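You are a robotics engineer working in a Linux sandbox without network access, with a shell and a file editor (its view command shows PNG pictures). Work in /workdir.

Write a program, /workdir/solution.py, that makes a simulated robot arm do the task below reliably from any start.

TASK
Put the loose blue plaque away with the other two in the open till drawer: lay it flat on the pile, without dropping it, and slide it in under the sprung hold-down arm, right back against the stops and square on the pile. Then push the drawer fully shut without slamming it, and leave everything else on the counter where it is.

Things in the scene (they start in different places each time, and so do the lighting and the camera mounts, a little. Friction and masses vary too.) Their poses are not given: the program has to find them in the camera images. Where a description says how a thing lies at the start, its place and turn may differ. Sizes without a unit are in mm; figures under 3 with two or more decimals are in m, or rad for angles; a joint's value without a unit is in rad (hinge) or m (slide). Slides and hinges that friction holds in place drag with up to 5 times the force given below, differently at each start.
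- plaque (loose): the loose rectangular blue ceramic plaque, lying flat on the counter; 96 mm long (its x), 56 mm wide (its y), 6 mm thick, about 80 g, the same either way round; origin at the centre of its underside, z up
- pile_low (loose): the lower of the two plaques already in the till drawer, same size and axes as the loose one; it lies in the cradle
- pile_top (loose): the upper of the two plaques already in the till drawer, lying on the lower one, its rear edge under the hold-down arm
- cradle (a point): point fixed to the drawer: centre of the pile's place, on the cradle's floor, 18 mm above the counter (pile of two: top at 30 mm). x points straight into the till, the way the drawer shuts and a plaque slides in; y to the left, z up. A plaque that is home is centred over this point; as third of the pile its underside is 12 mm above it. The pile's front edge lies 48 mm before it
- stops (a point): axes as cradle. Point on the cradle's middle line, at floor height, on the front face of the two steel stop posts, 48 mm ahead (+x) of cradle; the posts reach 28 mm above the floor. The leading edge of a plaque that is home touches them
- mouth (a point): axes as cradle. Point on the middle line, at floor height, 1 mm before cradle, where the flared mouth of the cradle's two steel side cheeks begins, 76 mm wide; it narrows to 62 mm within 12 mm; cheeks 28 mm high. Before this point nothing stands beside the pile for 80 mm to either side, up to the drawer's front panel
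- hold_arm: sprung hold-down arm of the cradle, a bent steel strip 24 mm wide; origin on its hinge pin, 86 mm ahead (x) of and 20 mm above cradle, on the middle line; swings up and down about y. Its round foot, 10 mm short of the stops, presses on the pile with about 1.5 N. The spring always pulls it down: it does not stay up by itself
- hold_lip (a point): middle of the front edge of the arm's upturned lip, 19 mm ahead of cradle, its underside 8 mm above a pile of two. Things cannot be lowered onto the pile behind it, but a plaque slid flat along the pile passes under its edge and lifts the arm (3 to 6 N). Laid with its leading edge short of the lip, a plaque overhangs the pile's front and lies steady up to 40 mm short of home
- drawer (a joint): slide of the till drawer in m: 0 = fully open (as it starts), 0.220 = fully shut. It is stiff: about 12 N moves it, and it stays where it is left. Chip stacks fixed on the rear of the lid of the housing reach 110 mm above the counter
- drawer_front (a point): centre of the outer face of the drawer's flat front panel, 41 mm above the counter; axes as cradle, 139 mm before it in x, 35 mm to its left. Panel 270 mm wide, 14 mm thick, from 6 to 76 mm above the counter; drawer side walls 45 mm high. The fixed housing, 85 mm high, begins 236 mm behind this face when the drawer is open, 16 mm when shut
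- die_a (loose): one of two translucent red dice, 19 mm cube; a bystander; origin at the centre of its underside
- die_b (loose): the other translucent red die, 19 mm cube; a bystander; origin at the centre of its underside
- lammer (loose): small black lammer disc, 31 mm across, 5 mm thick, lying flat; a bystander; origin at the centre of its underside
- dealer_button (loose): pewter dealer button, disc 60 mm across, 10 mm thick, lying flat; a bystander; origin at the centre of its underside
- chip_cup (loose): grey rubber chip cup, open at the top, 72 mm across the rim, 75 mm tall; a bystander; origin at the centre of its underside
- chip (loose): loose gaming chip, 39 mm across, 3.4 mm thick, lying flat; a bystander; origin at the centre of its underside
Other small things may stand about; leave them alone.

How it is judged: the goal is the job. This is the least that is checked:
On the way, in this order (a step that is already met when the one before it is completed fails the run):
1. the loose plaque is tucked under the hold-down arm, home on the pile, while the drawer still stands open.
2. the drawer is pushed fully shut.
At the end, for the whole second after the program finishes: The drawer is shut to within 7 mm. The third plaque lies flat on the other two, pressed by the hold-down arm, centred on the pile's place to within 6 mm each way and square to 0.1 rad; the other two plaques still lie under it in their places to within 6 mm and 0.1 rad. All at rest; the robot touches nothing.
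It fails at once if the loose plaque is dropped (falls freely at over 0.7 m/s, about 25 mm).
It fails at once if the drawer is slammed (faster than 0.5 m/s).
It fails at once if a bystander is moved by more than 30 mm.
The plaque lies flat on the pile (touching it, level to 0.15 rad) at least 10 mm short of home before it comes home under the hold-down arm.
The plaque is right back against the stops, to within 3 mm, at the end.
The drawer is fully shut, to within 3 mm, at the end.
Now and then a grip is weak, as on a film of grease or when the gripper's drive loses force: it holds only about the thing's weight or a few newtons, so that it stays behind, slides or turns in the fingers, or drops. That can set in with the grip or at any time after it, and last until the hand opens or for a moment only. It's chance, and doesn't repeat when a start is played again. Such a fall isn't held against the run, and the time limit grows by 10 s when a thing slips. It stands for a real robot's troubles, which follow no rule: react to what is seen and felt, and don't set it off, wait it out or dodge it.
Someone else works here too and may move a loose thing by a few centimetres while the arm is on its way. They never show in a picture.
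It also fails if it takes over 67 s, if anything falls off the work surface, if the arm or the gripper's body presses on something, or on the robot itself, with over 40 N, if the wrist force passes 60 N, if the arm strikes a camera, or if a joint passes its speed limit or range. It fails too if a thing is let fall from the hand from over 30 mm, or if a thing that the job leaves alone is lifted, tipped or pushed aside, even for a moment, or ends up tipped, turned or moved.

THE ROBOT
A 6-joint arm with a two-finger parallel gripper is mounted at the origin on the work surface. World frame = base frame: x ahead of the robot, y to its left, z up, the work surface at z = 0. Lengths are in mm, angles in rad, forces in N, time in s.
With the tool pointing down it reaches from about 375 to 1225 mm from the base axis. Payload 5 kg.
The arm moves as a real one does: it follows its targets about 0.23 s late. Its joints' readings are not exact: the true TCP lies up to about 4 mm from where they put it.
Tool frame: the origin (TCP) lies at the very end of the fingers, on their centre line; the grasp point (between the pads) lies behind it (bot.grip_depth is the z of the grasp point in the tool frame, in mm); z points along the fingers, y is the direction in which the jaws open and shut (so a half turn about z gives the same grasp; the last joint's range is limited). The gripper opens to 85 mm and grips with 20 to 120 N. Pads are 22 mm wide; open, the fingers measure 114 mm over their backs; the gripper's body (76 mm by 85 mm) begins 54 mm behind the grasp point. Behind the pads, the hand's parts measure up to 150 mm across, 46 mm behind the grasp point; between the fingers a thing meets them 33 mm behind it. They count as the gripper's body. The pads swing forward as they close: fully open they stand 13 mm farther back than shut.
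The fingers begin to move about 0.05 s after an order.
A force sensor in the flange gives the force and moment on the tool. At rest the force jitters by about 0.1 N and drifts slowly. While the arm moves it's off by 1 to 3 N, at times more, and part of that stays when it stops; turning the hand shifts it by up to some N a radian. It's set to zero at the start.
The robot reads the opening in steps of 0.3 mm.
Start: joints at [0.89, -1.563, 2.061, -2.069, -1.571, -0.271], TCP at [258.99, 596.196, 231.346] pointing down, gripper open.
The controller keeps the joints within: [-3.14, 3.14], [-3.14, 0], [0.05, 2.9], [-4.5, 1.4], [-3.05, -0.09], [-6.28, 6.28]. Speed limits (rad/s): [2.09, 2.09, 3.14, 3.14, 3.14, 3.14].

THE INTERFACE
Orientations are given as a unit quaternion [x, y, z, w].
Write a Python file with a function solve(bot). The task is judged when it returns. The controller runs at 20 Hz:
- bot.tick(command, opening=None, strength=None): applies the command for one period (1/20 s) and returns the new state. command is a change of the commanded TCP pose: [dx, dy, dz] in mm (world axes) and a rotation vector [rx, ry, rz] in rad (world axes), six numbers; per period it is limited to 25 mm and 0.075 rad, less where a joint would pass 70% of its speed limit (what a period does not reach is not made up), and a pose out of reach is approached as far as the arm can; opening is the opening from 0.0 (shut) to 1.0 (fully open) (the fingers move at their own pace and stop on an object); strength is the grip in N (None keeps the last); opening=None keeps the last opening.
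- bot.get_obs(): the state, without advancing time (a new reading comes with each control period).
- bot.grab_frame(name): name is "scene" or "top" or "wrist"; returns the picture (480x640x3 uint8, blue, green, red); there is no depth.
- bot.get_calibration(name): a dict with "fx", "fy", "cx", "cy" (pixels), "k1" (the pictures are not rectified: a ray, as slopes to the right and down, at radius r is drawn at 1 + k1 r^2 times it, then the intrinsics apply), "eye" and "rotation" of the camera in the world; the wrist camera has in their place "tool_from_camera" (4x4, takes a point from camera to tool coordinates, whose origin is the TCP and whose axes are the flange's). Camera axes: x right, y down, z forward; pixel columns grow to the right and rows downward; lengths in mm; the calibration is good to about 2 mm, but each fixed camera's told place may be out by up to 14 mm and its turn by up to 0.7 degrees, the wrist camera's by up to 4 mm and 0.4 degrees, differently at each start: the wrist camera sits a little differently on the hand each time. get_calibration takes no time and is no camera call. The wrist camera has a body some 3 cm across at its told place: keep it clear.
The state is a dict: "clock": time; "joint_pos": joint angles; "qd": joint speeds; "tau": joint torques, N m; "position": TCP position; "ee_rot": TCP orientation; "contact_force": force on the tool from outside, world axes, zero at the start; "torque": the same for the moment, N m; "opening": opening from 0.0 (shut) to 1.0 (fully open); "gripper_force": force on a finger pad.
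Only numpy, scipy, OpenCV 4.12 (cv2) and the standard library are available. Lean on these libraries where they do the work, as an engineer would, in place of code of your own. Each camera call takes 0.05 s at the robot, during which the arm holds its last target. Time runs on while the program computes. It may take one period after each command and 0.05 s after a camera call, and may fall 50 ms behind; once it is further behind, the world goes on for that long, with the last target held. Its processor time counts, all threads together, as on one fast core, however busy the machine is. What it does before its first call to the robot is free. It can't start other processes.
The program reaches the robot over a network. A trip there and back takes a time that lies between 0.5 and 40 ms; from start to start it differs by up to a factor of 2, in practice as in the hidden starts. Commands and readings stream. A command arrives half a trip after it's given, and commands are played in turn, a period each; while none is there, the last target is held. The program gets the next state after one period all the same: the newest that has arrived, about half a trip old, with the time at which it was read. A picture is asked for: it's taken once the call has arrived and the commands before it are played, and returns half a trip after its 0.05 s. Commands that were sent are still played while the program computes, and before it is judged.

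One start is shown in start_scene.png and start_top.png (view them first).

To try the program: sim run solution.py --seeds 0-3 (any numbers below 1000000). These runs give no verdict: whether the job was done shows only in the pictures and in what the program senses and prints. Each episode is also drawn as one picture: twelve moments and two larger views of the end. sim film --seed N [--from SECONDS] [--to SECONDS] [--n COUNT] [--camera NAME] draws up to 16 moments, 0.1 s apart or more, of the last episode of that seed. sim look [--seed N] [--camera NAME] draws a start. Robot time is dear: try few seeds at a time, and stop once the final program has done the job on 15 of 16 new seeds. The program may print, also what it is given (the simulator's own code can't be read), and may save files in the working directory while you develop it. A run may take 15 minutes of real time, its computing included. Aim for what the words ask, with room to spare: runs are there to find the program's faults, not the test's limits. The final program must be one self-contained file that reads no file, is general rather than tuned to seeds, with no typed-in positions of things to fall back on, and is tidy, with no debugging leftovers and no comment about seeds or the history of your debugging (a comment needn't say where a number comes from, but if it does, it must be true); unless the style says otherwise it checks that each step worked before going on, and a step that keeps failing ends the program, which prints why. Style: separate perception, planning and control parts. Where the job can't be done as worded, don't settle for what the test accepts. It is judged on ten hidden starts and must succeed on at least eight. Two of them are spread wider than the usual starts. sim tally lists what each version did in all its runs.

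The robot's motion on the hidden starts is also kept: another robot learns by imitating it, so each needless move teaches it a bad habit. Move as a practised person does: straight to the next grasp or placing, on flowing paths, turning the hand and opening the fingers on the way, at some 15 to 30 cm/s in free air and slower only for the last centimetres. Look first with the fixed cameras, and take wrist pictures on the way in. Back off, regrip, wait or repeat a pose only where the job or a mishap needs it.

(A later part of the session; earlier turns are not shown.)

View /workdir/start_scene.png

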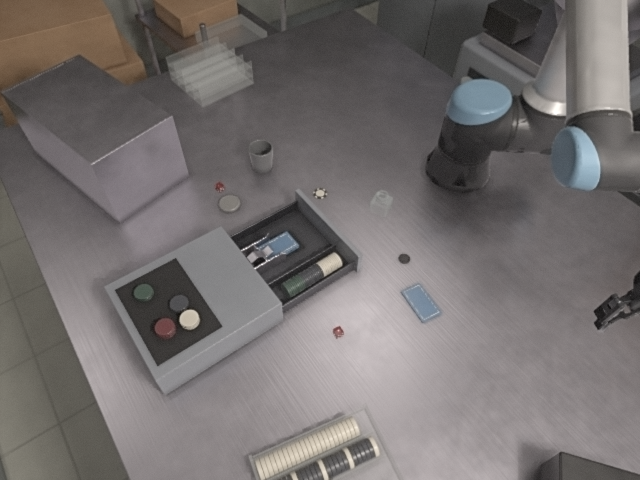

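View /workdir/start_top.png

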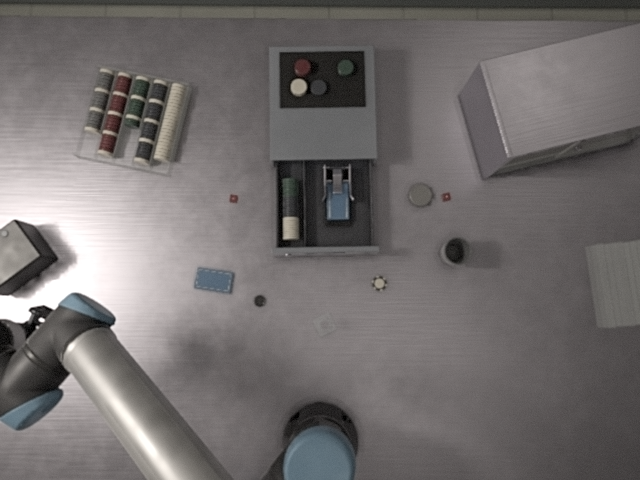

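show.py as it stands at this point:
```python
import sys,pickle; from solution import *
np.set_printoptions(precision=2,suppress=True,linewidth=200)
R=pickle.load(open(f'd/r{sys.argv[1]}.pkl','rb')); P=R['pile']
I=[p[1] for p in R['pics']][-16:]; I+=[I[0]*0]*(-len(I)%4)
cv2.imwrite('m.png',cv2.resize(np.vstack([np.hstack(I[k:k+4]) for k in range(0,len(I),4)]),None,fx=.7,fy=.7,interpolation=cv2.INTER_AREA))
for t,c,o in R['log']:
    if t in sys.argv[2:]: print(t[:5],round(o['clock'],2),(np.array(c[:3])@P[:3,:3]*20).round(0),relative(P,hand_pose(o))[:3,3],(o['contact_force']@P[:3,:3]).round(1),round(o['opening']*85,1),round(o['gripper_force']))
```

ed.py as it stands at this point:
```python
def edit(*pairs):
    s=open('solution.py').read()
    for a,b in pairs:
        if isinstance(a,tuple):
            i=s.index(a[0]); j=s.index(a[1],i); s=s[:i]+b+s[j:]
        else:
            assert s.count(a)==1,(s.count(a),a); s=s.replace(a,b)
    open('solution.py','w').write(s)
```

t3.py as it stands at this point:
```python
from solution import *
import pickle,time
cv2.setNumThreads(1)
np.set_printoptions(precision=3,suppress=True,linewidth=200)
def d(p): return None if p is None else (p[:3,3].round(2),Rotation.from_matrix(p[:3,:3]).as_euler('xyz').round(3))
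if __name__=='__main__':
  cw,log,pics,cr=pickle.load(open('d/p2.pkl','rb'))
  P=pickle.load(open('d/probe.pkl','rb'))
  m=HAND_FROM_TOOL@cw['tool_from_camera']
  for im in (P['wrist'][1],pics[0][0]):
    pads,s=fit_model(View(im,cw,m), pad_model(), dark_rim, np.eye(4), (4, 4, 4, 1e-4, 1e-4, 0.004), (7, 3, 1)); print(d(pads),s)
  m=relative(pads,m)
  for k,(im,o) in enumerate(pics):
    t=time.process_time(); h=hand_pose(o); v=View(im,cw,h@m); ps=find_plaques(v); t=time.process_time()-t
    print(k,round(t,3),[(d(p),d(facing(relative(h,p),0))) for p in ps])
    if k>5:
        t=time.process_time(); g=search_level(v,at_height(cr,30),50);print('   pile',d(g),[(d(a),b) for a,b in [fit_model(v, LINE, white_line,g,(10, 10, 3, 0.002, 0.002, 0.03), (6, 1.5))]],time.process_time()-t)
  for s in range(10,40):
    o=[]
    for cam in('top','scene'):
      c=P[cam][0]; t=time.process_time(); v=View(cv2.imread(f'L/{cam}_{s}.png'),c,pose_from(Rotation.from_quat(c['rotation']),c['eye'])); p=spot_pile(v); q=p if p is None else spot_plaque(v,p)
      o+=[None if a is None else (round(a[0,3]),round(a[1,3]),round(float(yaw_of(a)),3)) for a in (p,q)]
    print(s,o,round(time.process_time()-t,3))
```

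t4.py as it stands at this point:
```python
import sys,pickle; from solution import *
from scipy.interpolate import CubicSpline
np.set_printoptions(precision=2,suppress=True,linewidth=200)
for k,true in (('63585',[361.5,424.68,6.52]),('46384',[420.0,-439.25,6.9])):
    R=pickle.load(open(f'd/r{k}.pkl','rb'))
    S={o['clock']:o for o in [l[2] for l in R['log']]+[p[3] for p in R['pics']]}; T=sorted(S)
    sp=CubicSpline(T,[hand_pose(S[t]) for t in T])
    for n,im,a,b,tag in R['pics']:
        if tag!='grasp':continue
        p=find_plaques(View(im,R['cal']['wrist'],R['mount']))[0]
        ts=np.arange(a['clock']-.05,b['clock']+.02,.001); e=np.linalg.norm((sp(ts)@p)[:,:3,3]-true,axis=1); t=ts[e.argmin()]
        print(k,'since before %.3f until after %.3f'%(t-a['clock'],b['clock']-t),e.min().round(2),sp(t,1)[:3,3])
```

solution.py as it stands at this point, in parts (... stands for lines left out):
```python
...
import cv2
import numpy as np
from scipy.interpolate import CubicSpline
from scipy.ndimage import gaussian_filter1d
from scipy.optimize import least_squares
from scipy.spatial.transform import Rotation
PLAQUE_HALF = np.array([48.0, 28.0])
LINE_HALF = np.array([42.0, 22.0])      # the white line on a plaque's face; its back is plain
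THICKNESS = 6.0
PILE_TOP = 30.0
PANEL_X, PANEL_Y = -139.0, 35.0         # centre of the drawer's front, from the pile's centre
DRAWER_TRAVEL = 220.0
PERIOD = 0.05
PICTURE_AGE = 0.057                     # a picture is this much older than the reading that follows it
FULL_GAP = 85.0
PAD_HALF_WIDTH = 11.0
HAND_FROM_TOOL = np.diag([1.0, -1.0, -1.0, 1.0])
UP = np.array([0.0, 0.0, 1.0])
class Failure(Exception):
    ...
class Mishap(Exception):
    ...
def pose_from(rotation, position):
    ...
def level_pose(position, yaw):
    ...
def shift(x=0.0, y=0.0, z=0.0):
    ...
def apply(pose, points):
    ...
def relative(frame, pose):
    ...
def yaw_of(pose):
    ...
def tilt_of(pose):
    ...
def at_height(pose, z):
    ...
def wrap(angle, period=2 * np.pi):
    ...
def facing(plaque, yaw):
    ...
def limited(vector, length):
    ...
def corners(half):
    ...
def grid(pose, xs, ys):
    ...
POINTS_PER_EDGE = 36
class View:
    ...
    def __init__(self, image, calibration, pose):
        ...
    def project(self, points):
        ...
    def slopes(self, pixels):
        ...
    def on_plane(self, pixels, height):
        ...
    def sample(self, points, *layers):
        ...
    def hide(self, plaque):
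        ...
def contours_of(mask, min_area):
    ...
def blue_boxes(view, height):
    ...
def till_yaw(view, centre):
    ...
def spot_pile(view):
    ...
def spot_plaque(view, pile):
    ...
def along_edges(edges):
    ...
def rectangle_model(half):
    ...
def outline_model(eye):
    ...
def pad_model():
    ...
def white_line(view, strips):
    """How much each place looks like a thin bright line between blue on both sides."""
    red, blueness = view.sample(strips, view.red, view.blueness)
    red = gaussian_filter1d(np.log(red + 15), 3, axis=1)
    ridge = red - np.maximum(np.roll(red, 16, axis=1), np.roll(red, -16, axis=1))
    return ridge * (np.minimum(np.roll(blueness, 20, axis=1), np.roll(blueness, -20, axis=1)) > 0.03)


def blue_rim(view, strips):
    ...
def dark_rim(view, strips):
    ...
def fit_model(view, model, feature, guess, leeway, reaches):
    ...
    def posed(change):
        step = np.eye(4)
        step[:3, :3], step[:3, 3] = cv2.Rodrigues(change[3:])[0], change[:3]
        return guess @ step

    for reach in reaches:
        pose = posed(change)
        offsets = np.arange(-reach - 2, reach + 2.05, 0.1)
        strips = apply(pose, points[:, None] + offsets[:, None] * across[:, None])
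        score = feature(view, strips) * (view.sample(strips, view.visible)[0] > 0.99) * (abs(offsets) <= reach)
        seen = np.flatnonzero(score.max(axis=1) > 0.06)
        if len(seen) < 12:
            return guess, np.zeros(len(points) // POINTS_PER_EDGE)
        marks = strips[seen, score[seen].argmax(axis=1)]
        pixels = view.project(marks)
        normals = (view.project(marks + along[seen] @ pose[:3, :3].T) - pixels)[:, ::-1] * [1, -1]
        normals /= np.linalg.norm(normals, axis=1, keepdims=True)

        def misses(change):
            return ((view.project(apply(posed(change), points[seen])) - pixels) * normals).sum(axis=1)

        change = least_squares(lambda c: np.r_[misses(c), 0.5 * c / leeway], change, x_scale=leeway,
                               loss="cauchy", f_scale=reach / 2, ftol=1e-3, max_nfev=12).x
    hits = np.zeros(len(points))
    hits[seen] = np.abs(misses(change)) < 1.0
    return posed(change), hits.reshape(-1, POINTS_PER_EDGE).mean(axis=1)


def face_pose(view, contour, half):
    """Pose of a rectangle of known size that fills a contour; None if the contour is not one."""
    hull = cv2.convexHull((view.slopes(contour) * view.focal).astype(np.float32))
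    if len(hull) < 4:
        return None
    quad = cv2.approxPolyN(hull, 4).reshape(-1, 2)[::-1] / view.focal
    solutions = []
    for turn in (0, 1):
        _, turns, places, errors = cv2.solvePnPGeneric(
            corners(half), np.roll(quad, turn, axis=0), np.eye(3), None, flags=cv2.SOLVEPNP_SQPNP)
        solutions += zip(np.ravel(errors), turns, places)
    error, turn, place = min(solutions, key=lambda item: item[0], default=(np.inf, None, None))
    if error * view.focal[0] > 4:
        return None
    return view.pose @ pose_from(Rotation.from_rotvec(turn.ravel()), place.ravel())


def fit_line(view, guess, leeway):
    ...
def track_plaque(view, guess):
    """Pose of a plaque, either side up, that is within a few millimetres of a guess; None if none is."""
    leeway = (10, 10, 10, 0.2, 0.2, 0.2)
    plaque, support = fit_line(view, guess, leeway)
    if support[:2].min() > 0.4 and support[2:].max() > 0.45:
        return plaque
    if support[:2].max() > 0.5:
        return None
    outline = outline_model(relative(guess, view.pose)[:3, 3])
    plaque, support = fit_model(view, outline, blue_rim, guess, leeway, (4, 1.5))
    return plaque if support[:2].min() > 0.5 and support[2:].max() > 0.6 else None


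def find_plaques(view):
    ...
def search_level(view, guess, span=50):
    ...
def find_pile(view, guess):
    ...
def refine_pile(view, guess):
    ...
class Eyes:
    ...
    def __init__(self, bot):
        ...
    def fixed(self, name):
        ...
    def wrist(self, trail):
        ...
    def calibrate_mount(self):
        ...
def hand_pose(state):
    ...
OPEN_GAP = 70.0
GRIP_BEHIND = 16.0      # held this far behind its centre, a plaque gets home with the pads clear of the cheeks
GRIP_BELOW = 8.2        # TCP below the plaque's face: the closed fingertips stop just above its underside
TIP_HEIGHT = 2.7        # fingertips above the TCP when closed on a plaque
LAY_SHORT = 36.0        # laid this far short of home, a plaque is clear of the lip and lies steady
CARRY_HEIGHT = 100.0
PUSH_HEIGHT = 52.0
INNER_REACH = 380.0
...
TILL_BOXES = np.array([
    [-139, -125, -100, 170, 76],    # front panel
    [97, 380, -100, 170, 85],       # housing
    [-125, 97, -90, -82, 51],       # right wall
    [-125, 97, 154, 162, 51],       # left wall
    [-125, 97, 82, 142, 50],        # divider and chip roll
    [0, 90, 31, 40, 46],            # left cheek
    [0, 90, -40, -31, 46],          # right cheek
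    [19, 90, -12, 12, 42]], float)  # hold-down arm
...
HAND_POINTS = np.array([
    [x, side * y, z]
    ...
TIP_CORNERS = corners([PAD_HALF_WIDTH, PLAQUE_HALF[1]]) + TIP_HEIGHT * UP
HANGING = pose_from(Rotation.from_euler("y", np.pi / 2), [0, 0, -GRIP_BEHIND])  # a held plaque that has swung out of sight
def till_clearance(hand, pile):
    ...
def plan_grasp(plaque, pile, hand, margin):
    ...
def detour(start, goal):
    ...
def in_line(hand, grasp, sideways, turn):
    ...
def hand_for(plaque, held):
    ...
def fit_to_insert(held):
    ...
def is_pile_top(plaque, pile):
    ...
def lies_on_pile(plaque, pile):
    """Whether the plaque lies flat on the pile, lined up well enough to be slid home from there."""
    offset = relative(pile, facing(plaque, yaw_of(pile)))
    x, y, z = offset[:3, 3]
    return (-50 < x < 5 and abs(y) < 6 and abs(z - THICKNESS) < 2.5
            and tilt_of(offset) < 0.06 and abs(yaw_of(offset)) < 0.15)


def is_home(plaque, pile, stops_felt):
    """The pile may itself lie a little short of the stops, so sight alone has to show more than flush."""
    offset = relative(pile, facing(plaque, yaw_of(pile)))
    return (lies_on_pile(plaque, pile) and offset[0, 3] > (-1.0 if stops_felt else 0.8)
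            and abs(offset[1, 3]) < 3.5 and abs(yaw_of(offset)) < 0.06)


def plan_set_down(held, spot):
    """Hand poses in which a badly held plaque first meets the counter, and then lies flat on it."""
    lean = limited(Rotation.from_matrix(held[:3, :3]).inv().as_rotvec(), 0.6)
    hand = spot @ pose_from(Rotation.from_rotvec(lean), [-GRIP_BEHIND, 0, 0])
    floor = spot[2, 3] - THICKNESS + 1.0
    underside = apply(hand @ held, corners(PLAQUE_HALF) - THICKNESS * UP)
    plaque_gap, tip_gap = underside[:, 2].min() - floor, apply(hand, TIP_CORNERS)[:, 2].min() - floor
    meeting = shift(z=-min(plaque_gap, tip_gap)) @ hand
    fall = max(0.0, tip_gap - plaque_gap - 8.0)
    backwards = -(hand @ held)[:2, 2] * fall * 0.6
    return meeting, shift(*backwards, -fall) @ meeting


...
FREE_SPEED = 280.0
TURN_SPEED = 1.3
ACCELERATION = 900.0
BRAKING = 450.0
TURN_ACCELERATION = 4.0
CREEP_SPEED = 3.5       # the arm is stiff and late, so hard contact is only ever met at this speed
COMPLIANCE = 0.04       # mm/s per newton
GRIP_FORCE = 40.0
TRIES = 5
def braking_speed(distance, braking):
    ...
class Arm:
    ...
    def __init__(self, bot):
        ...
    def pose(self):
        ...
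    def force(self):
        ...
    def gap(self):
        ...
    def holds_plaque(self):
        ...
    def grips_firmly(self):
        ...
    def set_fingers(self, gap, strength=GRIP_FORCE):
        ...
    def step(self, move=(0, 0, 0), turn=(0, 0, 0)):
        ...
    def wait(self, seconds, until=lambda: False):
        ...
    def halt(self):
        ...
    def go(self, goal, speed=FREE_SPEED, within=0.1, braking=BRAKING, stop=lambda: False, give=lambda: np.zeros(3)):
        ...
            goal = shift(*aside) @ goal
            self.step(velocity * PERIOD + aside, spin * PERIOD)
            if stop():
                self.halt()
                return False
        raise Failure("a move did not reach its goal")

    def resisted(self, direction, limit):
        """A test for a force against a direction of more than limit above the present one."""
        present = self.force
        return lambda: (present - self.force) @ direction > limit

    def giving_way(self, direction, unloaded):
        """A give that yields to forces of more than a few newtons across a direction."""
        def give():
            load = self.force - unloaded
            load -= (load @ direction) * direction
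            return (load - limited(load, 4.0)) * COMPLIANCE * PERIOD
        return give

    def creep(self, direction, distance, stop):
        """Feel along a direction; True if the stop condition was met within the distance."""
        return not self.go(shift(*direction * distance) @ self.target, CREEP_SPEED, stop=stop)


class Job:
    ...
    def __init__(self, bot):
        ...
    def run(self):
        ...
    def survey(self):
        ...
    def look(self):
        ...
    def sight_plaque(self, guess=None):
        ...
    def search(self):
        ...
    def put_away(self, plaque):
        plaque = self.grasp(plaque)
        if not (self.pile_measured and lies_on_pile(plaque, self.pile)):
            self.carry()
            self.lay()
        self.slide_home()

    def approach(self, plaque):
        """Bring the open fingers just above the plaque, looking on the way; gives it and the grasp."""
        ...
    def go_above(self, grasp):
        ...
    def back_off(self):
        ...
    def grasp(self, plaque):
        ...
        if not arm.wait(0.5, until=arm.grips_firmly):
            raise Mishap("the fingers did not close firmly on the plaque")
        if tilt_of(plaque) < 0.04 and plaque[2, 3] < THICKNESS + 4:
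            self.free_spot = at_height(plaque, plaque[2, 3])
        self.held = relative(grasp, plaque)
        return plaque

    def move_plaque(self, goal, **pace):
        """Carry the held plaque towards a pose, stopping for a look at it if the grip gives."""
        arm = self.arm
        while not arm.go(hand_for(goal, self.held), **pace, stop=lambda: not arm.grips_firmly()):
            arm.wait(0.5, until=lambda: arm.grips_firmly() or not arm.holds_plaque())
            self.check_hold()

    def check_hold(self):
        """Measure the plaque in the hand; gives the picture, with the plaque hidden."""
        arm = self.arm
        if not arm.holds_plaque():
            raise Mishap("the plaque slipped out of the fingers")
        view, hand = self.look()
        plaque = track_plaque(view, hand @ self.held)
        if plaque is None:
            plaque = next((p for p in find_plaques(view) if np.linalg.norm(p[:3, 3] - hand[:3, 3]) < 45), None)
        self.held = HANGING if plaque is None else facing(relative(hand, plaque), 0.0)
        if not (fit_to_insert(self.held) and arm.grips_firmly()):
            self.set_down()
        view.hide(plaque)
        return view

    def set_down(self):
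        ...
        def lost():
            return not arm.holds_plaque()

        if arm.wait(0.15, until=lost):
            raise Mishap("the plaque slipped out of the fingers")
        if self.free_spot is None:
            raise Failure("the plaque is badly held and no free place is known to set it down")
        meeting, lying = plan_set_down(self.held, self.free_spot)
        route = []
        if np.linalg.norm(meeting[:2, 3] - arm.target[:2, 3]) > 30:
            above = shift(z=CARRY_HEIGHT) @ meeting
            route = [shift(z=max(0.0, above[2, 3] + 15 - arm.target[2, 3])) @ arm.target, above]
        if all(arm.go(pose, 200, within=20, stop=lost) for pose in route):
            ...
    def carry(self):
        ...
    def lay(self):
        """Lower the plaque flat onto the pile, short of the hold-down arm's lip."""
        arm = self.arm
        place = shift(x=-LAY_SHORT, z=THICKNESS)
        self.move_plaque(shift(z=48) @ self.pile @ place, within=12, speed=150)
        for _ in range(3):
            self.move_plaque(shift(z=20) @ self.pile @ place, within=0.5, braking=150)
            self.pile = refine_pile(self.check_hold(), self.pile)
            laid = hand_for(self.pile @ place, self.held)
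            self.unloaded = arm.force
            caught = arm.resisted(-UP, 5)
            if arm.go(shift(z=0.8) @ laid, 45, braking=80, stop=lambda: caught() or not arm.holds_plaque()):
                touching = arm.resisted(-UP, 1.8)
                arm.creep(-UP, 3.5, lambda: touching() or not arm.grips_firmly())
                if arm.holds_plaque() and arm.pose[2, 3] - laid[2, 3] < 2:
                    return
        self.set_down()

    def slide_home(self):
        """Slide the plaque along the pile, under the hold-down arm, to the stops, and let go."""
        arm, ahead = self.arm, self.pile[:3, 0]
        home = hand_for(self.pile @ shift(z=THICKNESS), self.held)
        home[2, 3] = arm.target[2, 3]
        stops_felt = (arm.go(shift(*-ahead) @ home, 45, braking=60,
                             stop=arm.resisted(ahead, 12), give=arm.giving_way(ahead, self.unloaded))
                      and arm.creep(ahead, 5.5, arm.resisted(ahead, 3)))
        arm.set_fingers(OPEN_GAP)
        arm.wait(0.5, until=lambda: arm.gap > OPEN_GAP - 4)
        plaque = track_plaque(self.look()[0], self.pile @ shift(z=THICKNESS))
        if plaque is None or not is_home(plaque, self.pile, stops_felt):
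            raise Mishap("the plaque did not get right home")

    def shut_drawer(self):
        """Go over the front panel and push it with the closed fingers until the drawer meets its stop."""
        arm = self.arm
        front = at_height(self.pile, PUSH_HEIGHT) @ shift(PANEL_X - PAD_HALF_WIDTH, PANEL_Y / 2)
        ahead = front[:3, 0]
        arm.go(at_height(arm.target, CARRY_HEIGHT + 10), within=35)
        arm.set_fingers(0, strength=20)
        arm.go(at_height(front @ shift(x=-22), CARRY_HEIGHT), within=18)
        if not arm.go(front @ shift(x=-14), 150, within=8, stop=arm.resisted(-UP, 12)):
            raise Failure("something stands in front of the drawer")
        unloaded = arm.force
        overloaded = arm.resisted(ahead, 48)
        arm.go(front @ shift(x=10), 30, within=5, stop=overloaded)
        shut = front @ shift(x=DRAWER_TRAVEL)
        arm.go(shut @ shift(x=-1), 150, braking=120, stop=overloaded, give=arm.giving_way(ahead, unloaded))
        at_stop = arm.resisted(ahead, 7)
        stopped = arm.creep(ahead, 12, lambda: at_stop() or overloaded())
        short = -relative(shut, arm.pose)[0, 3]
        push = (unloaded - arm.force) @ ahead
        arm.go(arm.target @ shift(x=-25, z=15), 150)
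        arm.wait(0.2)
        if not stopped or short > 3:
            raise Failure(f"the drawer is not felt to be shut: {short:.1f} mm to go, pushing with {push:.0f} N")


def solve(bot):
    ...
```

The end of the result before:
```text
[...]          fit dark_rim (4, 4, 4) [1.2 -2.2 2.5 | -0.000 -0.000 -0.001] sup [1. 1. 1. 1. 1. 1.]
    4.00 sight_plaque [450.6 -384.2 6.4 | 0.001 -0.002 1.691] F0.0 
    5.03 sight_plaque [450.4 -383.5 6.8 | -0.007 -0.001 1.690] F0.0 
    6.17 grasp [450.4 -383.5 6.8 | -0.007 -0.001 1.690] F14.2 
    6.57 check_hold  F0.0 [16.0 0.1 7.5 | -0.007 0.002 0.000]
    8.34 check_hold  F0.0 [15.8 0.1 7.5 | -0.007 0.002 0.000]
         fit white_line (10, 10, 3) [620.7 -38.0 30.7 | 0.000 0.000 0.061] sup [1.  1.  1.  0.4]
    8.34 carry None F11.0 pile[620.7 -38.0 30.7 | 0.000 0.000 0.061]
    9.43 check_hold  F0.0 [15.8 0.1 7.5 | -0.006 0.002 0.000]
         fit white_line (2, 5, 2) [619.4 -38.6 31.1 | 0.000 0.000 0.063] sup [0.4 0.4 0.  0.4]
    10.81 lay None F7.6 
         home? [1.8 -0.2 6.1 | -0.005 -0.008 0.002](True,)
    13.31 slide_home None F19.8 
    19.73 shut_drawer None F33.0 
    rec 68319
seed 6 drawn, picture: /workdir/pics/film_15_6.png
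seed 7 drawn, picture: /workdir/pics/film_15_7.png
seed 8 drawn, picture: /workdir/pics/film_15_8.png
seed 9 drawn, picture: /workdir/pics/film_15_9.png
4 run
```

```bash
cd /workdir; python3 show.py 56187 lay set_down | sed -n 22,62p; python3 show.py 16517 slide_home | tail -42 | awk 'NR%2'; python3 -c "
import pickle,cv2,numpy as np
I=[]
for k in ('56187','16517'):
    R=pickle.load(open(f'd/r{k}.pkl','rb')); I+=[[p[1] for p in R['pics'] if p[4]==t][0] for t in('lay','slide_home')]
cv2.imwrite('z.png',cv2.resize(np.hstack([i[:,180:480] for i in I]),None,fx=1.6,fy=1.6))"
```

View /workdir/z.png

```text
lay 9.15 [ -2.   2. -45.] [-51.51  -1.61  22.5 ] [ 2.2 -3.9 -0.4] 53.9 42
lay 9.2 [ -2.   2. -45.] [-51.5   -1.36  21.31] [ 2.2 -4.4 -0.5] 53.9 42
lay 9.25 [ -2.   2. -45.] [-51.46  -1.2   20.26] [ 2.4 -4.5 -0.2] 53.9 42
lay 9.3 [ -1.   2. -42.] [-51.43  -1.06  19.03] [ 2.8 -4.6 -0.1] 53.9 42
lay 9.35 [ -1.   2. -38.] [-51.44  -0.94  17.54] [ 2.9 -4.4 -0.5] 53.9 42
lay 9.4 [ -1.   2. -34.] [-51.49  -0.83  15.84] [ 3.  -4.6 -0.5] 53.9 42
lay 9.45 [ -1.   2. -30.] [-51.55  -0.71  14.03] [ 2.7 -4.4 -0.5] 53.9 42
lay 9.5 [ -1.   1. -26.] [-51.62  -0.6   12.18] [ 2.6 -4.6 -0.4] 53.9 42
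lay 9.55 [ -1.   1. -22.] [-51.69  -0.49  10.38] [ 2.5 -3.8  0.1] 53.9 42
lay 9.6 [ -1.   1. -18.] [-51.76  -0.4    8.67] [ 2.9 -3.9 -0.1] 53.9 42
lay 9.65 [ -0.   1. -14.] [-51.82  -0.31   7.08] [ 2.8 -3.7 -0.3] 53.9 42
lay 9.7 [ -0.   0. -10.] [-51.87  -0.23   5.65] [ 2.6 -3.9 -0.4] 53.9 42
lay 9.75 [-0.  0. -6.] [-51.93  -0.16   4.38] [ 2.4 -4.3 -0.3] 55.2 12
lay 9.8 [-0. -0. -3.] [-51.96  -0.1    3.3 ] [ 2.6 -4.   0.1] 55.2 9
lay 9.85 [ 1. -3. 66.] [-51.99  -0.06   2.4 ] [ 2.2 -3.8 -0.3] 55.2 8
lay 9.9 [-0.  0. 45.] [-52.02  -0.02   1.7 ] [ 2.2 -3.5 -0.3] 55.2 8
lay 9.95 [ -1.   1. -77.] [-52.08  -0.     1.48] [ 2.2 -3.7 -0.7] 55.2 8
lay 10.0 [0. 0. 0.] [-52.12   0.01   1.92] [ 2.1 -3.4 -0.5] 55.2 8
lay 10.05 [0. 0. 0.] [-51.99  -0.05   2.4 ] [ 2.5 -3.3  0.1] 55.2 7
lay 10.1 [0. 0. 0.] [-51.97  -0.06   2.43] [ 2.2 -3.2 -0. ] 55.2 7
lay 10.15 [0. 0. 0.] [-52.    -0.05   2.28] [ 2.4 -3.3 -0.1] 55.2 7
lay 10.2 [0. 0. 0.] [-52.02  -0.03   2.12] [ 2.3 -3.5  0. ] 55.2 7
lay 10.25 [0. 0. 0.] [-52.03  -0.02   1.99] [ 2.2 -3.5 -0.1] 55.2 7
lay 10.3 [0. 0. 0.] [-52.04  -0.02   1.89] [ 2.4 -3.6  0. ] 55.2 7
lay 10.35 [0. 0. 0.] [-52.05  -0.01   1.82] [ 2.  -3.4 -0.2] 55.2 7
lay 10.4 [0. 0. 0.] [-52.05  -0.01   1.77] [ 2.1 -3.5  0.2] 55.2 7
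lay 10.45 [0. 0. 0.] [-52.05  -0.01   1.74] [ 2.1 -3.4 -0. ] 55.2 7
set_d 10.58 [0. 0. 0.] [-52.06  -0.01   1.69] [ 2.2 -3.5  0.1] 55.2 7
set_d 10.63 [0. 0. 0.] [-52.05  -0.01   1.69] [ 2.2 -3.5 -0. ] 55.2 8
set_d 10.68 [0. 0. 0.] [-52.06  -0.01   1.68] [ 2.1 -3.6 -0.1] 55.2 8
set_d 10.73 [ 0.  0. 45.] [-52.06  -0.01   1.68] [ 2.2 -3.7 -0. ] 55.2 8
set_d 10.78 [ 0.  0. 90.] [-52.06  -0.01   1.69] [ 2.2 -3.5 -0. ] 55.2 8
set_d 10.83 [  0.   0. 135.] [-52.12   0.02   1.91] [ 2.4 -3.8 -0.5] 55.2 8
set_d 10.88 [  0.   0. 180.] [-52.15   0.03   2.81] [ 2.2 -3.5 -1. ] 55.2 8
set_d 10.93 [  0.   0. 200.] [-52.2    0.05   4.8 ] [ 1.8 -4.1 -1.5] 55.2 8
set_d 10.98 [  0.   0. 200.] [-52.22   0.06   8.23] [ 1.9 -3.9 -2.4] 52.8 44
set_d 11.03 [  0.   0. 185.] [-52.2    0.05  13.23] [ 1.6 -3.8 -0.9] 52.3 42
set_d 11.08 [  0.   0. 162.] [-52.09  -0.    19.65] [ 2.4 -4.2 -1.3] 52.3 42
set_d 11.13 [  0.   0. 140.] [-51.94  -0.07  27.1 ] [ 2.5 -4.2 -0.8] 52.3 42
set_d 11.18 [ -3. -37. 114.] [-51.78  -0.14  35.1 ] [ 3.5 -4.3 -1.3] 52.3 42
set_d 11.23 [ -6. -73.  88.] [-51.65  -0.22  43.17] [ 2.5 -3.8 -0.4] 52.3 42
slide 10.52 [ 3.  0. -0.] [-15.4    0.07  -1.01] [-4.4  5.5  3.5] 54.1 43
slide 10.62 [ 3.  0. -0.] [-15.04   0.07  -1.  ] [-4.2  5.5  3.5] 54.1 43
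slide 10.72 [ 3.  0. -0.] [-14.69   0.07  -1.  ] [-4.3  5.5  3.6] 54.1 43
slide 10.82 [ 3. -0. -0.] [-14.34   0.07  -1.  ] [-4.3  5.6  3.3] 54.1 43
slide 10.92 [ 3.  0. -0.] [-13.99   0.06  -1.  ] [-4.2  5.5  3.4] 54.1 43
slide 11.02 [ 3.  0. -0.] [-13.64   0.07  -1.  ] [-4.   5.9  3.5] 54.1 43
slide 11.12 [ 3. -0. -0.] [-13.28   0.06  -1.  ] [-3.9  5.6  3.3] 54.1 43
slide 11.22 [ 3. -0. -0.] [-12.94   0.06  -1.  ] [-4.2  6.   3.1] 54.1 43
slide 11.32 [ 3. -0.  0.] [-12.58   0.06  -1.  ] [-4.   5.7  3.3] 54.1 43
slide 11.42 [0. 0. 0.] [-12.3    0.08  -1.04] [-3.9  5.1 -1.4] 55.5 10
slide 11.52 [0. 0. 0.] [-11.97   0.14  -1.07] [-2.1  5.8 -0.2] 69.0 0
slide 12.42 [-19.   1.   0.] [-12.18  -0.14  -0.86] [-6.8  7.3 11.5] 54.1 40
slide 12.52 [-13.   0.   0.] [-12.39  -0.19  -0.77] [0.4 5.8 3.9] 53.9 41
slide 12.62 [-7.  0. -0.] [-13.42  -0.21  -0.77] [0.4 5.6 3.2] 53.9 41
slide 12.72 [3. 0. 0.] [-14.57  -0.2   -0.74] [0.8 5.5 3.7] 53.9 41
slide 12.82 [3. 0. 0.] [-15.45  -0.2   -0.71] [0.8 5.4 4. ] 53.9 41
slide 12.92 [ 3.  0. -0.] [-15.8   -0.21  -0.67] [0.8 5.8 3.8] 53.9 41
slide 13.02 [3. 0. 0.] [-15.82  -0.21  -0.67] [0.2 5.4 4.5] 53.9 42
slide 13.12 [ 3. -0.  0.] [-15.75  -0.18  -0.7 ] [-3.1  5.8  7.3] 53.9 42
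slide 13.22 [0. 0. 0.] [-15.6   -0.15  -0.74] [-5.1  6.4  9. ] 53.9 42
slide 13.32 [0. 0. 0.] [-15.68  -0.07  -0.86] [-1.4  5.9 -0.6] 62.3 0
```

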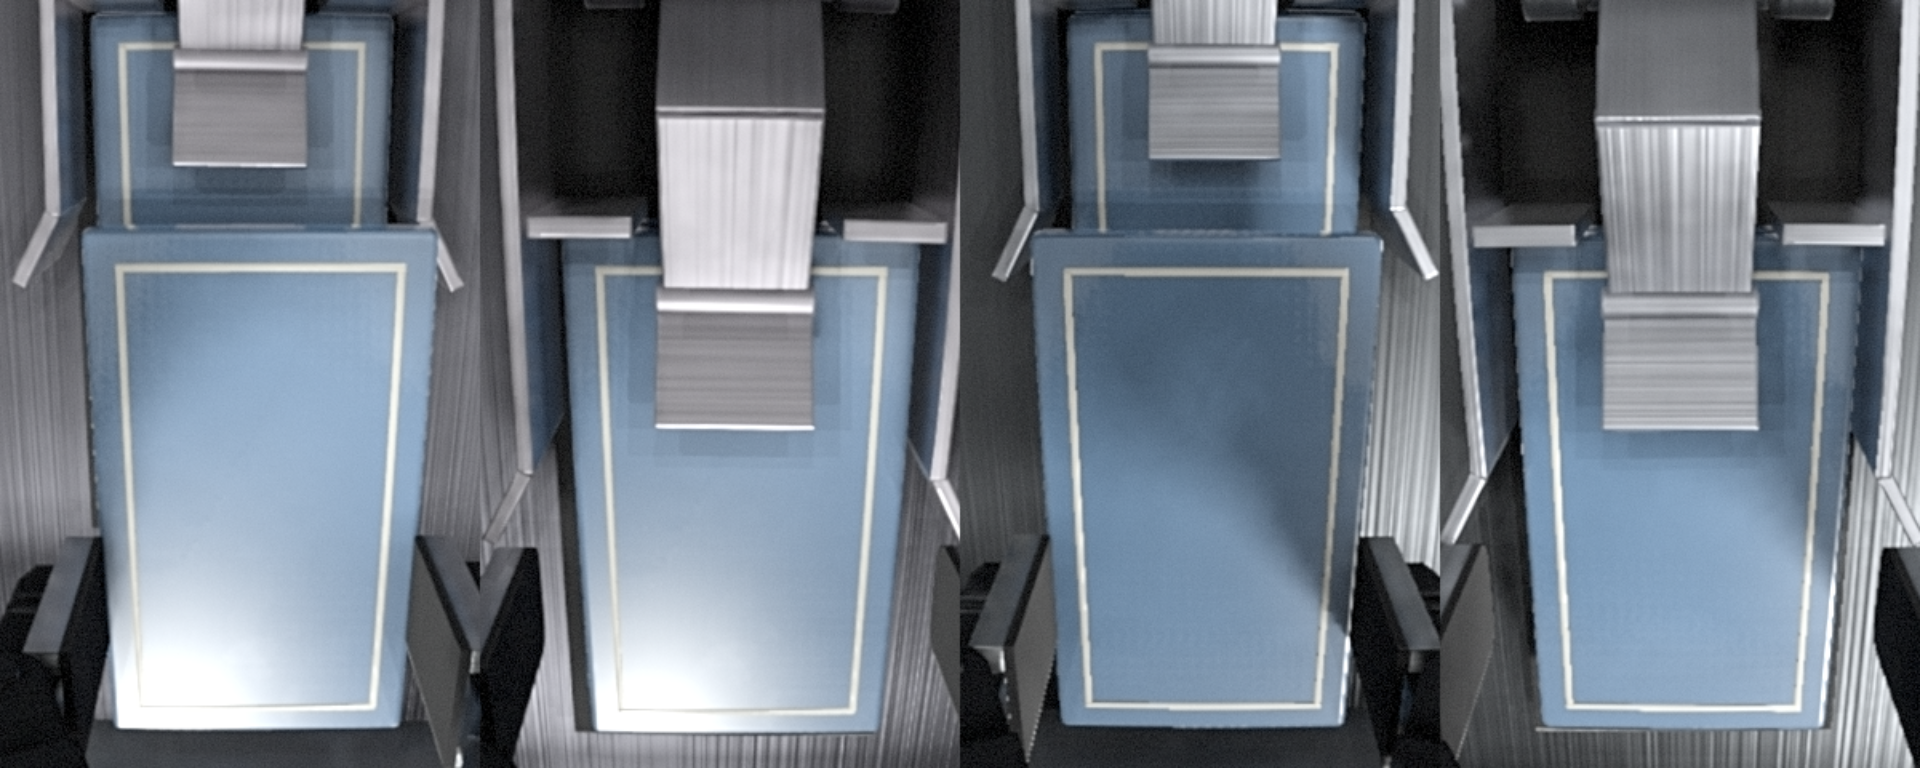

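```bash
cd /workdir; python3 - <<'E'
from ed import edit
edit(
('''        change = least_squares(lambda c: np.r_[misses(c), 0.5 * c / leeway], change, x_scale=leeway,
                               loss="cauchy", f_scale=reach / 2, ftol=1e-3, max_nfev=12).x
''','''        for tolerance in reach * np.array([4.0, 1.0, 0.4]):
            weights = 1 / np.hypot(1, misses(change) / tolerance)
            change = least_squares(lambda c: np.append(weights * misses(c), 0.5 * c / leeway), change,
                                   method="lm", x_scale=leeway, ftol=0.01).x
'''),
("support[:2].min() > 0.4 and support[2:].max() > 0.45","support[:2].min() > 0.35 and support[2:].max() > 0.25 and support.sum() > 1.5"),
("axis=1)) > 0.03)","axis=1)) > 0.02)"),
("    return view.pose @ pose_from(Rotation.from_rotvec(turn.ravel()), place.ravel())\n","    pose = view.pose @ pose_from(Rotation.from_rotvec(turn.ravel()), place.ravel())\n    return pose if pose[2, 3] > -15 else None\n"),
("([-10, s * y, 20], [-10, s * y, 38]","([-10.2, s * y, 20], [-10.2, s * y, 38]"),
("GRIP_BELOW = 8.0","GRIP_BELOW = 8.3"),
(("def is_home","def plan_set_down"),'''def is_home(plaque, pile):
    offset = relative(pile, facing(plaque, yaw_of(pile)))
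    return lies_on_pile(plaque, pile) and offset[0, 3] > -2 and abs(offset[1, 3]) < 3.5 and abs(yaw_of(offset)) < 0.06


'''),
("-50 < x < 5 and","-50 < x < 10 and"),
('''    def resisted(self, direction, limit):
        """A test for a force against a direction of more than limit above the present one."""
        present = self.force
        return lambda: (present - self.force) @ direction > limit
''','''    def resisted(self, direction, limit, baseline=None):
        """A test for a force against a direction of more than limit above a baseline, or the present force."""
        baseline = self.force if baseline is None else baseline
        return lambda: (baseline - self.force) @ direction > limit
'''),
("def creep(self, direction, distance, stop):","def creep(self, direction, distance, stop, **options):"),
("CREEP_SPEED, stop=stop)","CREEP_SPEED, stop=stop, **options)"),
("    def move_plaque",'''    def grip_will_do(self):
        """A weak grip will do only over the drawer, where the pile is the nearest place to put the plaque."""
        over_drawer = np.linalg.norm(self.arm.pose[:2, 3] - self.pile[:2, 3]) < 180
        return self.arm.holds_plaque() if over_drawer else self.arm.grips_firmly()

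    def move_plaque'''),
("stop=lambda: not arm.grips_firmly()):\n            arm.wait(0.5,","stop=lambda: not self.grip_will_do()):\n            arm.wait(0.3,"),
("fit_to_insert(self.held) and arm.grips_firmly()","fit_to_insert(self.held) and self.grip_will_do()"),
("            route = [shift(z=max(0.0, above[2, 3] + 15 - arm.target[2, 3])) @ arm.target, above]\n",
 "            climb = above[2, 3] - arm.target[2, 3]\n            route = [shift(z=climb + 10) @ arm.target, above] if climb > 12 else [above]\n"),
("""                touching = arm.resisted(-UP, 1.8)
                arm.creep(-UP, 3.5, lambda: touching() or not arm.grips_firmly())
""","""                arm.creep(-UP, 3.5 if arm.grips_firmly() else 1.5, arm.resisted(-UP, 1.8))
"""),
(("        home = hand_for(self.pile @ shift(z=THICKNESS)","    def shut_drawer"),'''        flush = hand_for(self.pile @ shift(z=THICKNESS), self.held)
        flush[2, 3] = arm.target[2, 3]
        give = arm.giving_way(ahead, self.unloaded)
        jammed = arm.resisted(ahead, 12, self.unloaded)
        arrived = (flush - arm.target)[:3, 3] @ ahead < 0 or arm.go(flush, 45, braking=60, stop=jammed, give=give)
        friction = (self.unloaded - arm.force) @ ahead
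        at_stops = arm.resisted(ahead, max(friction + 3, 6), self.unloaded)
        stops_felt = arrived and arm.creep(ahead, 7, at_stops, give=give)
        arm.set_fingers(OPEN_GAP)
        arm.wait(0.5, until=lambda: arm.gap > OPEN_GAP - 4)
        view, hand = self.look()
        expected = hand @ self.held
        plaque = track_plaque(view, expected)
        if plaque is None or relative(expected, plaque)[0, 3] < -2.5:
            raise Mishap("the plaque slid in the fingers")
        if not (stops_felt and is_home(plaque, self.pile)):
            raise Mishap("the plaque did not get right home")

'''),
("""            self.lay()
""","""            self.lay()
        else:
            self.arm.halt()
            self.arm.wait(0.25)
"""),
("        if not (self.pile_measured and lies_on_pile(plaque, self.pile)):\n            self.carry()\n            self.lay()\n        else:\n            self.arm.halt()\n            self.arm.wait(0.25)\n",
 "        if self.pile_measured and lies_on_pile(plaque, self.pile):\n            self.arm.halt()  # eases the pressure that the closing fingers put on the pile\n            self.arm.wait(0.25)\n        else:\n            self.carry()\n            self.lay()\n"),
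)
E
cat > t6.py <<'E'
import sys,pickle,glob,time; from solution import *
from t3 import d
rng=np.random.default_rng(0)
for f in glob.glob('d/r*.pkl'):
    R=pickle.load(open(f,'rb')); cw=R['cal']['wrist']
    m=HAND_FROM_TOOL@cw['tool_from_camera']; E=[]
    for k in range(8):
        m2=shift(*limited(rng.normal(size=3)*9,6))@R['mount']
        p,s=fit_model(View(R['pics'][1][1],cw,m2), pad_model(), dark_rim, np.eye(4), (4, 4, 4, 1e-4, 1e-4, 0.004), (7, 3, 1)); E.append(np.r_[relative(p,m2)[:3,3],s.mean()])
    print(f,'pads spread',np.ptp(E,axis=0).round(2),np.min(E,axis=0)[3]); o=[]
    for n,im,a,b,tag in R['pics'][2:]:
        if n!='wrist': continue
        v=View(im,cw,(hand_pose(a)*.6+hand_pose(b)*.4)@R['mount']); t=time.process_time(); p=next(find_plaques(v),None); t=time.process_time()-t
        if p is None: o.append(tag+':none'); continue
        Q=[track_plaque(v,p@level_pose(rng.uniform(-3.5,3.5,3),.02)) for _ in range(5)]
        e=max(99 if q is None else np.abs(relative(p,q)[:3,3]).max() for q in Q)
        o.append('%s:%.1f/%dms'%(tag[:3],e,t*1e3))
        if tag=='carry':
            v.hide(p); pl=find_pile(v,R['pile']@level_pose([20,-20,0],.02))
            if pl is not None: o.append(str(relative(R['pile'],pl)[:3,3].round(1)))
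    print('  ',*o)
E
OMP_NUM_THREADS=1 python3 t6.py
```

```text
d/r56187.pkl pads spread [5.51 0.92 0.38 0.53] 0.46759259259259256
   gra:0.1/26ms gra:0.0/24ms car:0.1/22ms car:0.0/29ms lay:none lay:0.0/32ms sea:0.1/23ms gra:0.0/23ms car:0.1/26ms lay:none slide_home:none sea:0.1/43ms sea:4.3/26ms gra:99.0/66ms sli:99.0/39ms sea:99.0/36ms sea:6.2/53ms gra:3.3/27ms sli:0.1/31ms sea:0.1/33ms sea:0.6/22ms gra:3.0/23ms sli:99.0/36ms
d/r46384.pkl pads spread [0.57 4.63 1.08 0.46] 0.5416666666666666
   gra:0.1/23ms gra:0.0/22ms car:0.0/21ms car:0.0/22ms [ 0.6  0.6 -0.7] car:0.0/26ms sli:0.0/22ms
d/r5472.pkl pads spread [0.07 0.05 0.05 0.17] 0.8287037037037037
   gra:0.1/22ms gra:0.0/22ms car:0.0/22ms car:0.1/24ms [-0.8 -0.7 -0.1] car:0.0/23ms sli:0.5/26ms
d/r68319.pkl pads spread [0.85 3.29 1.18 0.46] 0.5370370370370371
   gra:0.1/26ms gra:0.1/25ms car:0.1/24ms car:0.1/25ms [ 1.7  0.9 -0.5] lay:0.0/24ms sli:0.0/29ms
d/r63585.pkl pads spread [0.02 0.05 0.02 0.  ] 1.0
   gra:0.1/44ms gra:0.1/21ms car:0.0/20ms car:0.0/46ms [-2.  -0.6 -4.5] car:0.1/23ms sli:4.0/23ms
d/r22819.pkl pads spread [0.51 5.88 4.76 0.36] 0.638888888888889
   gra:0.2/21ms gra:0.0/20ms car:0.1/21ms car:0.0/22ms [ 0.8 -0.5 -1. ] car:0.0/45ms [ 0.5 -0.8 -0.9] car:0.1/22ms sli:0.0/22ms
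d/r16517.pkl pads spread [0.02 0.07 0.03 0.  ] 1.0
   gra:0.1/22ms gra:0.1/20ms car:0.1/23ms car:0.1/23ms [ 0.7 -0.9 -1.3] lay:0.0/23ms sli:4.1/25ms sea:4.1/24ms gra:3.9/25ms sli:0.1/23ms
d/r34425.pkl pads spread [0.01 0.02 0.02 0.  ] 1.0
   gra:0.1/21ms gra:0.1/20ms car:0.1/21ms car:0.1/16ms [-0.  -0.6  0.4] lay:0.1/31ms sli:0.1/29ms
d/r77887.pkl pads spread [1.51 1.92 1.45 0.41] 0.5879629629629629
   gra:0.1/40ms gra:0.1/30ms car:0.1/20ms car:0.1/24ms [-0.4  0.8 -0.3] car:0.0/24ms sli:0.0/24ms
```

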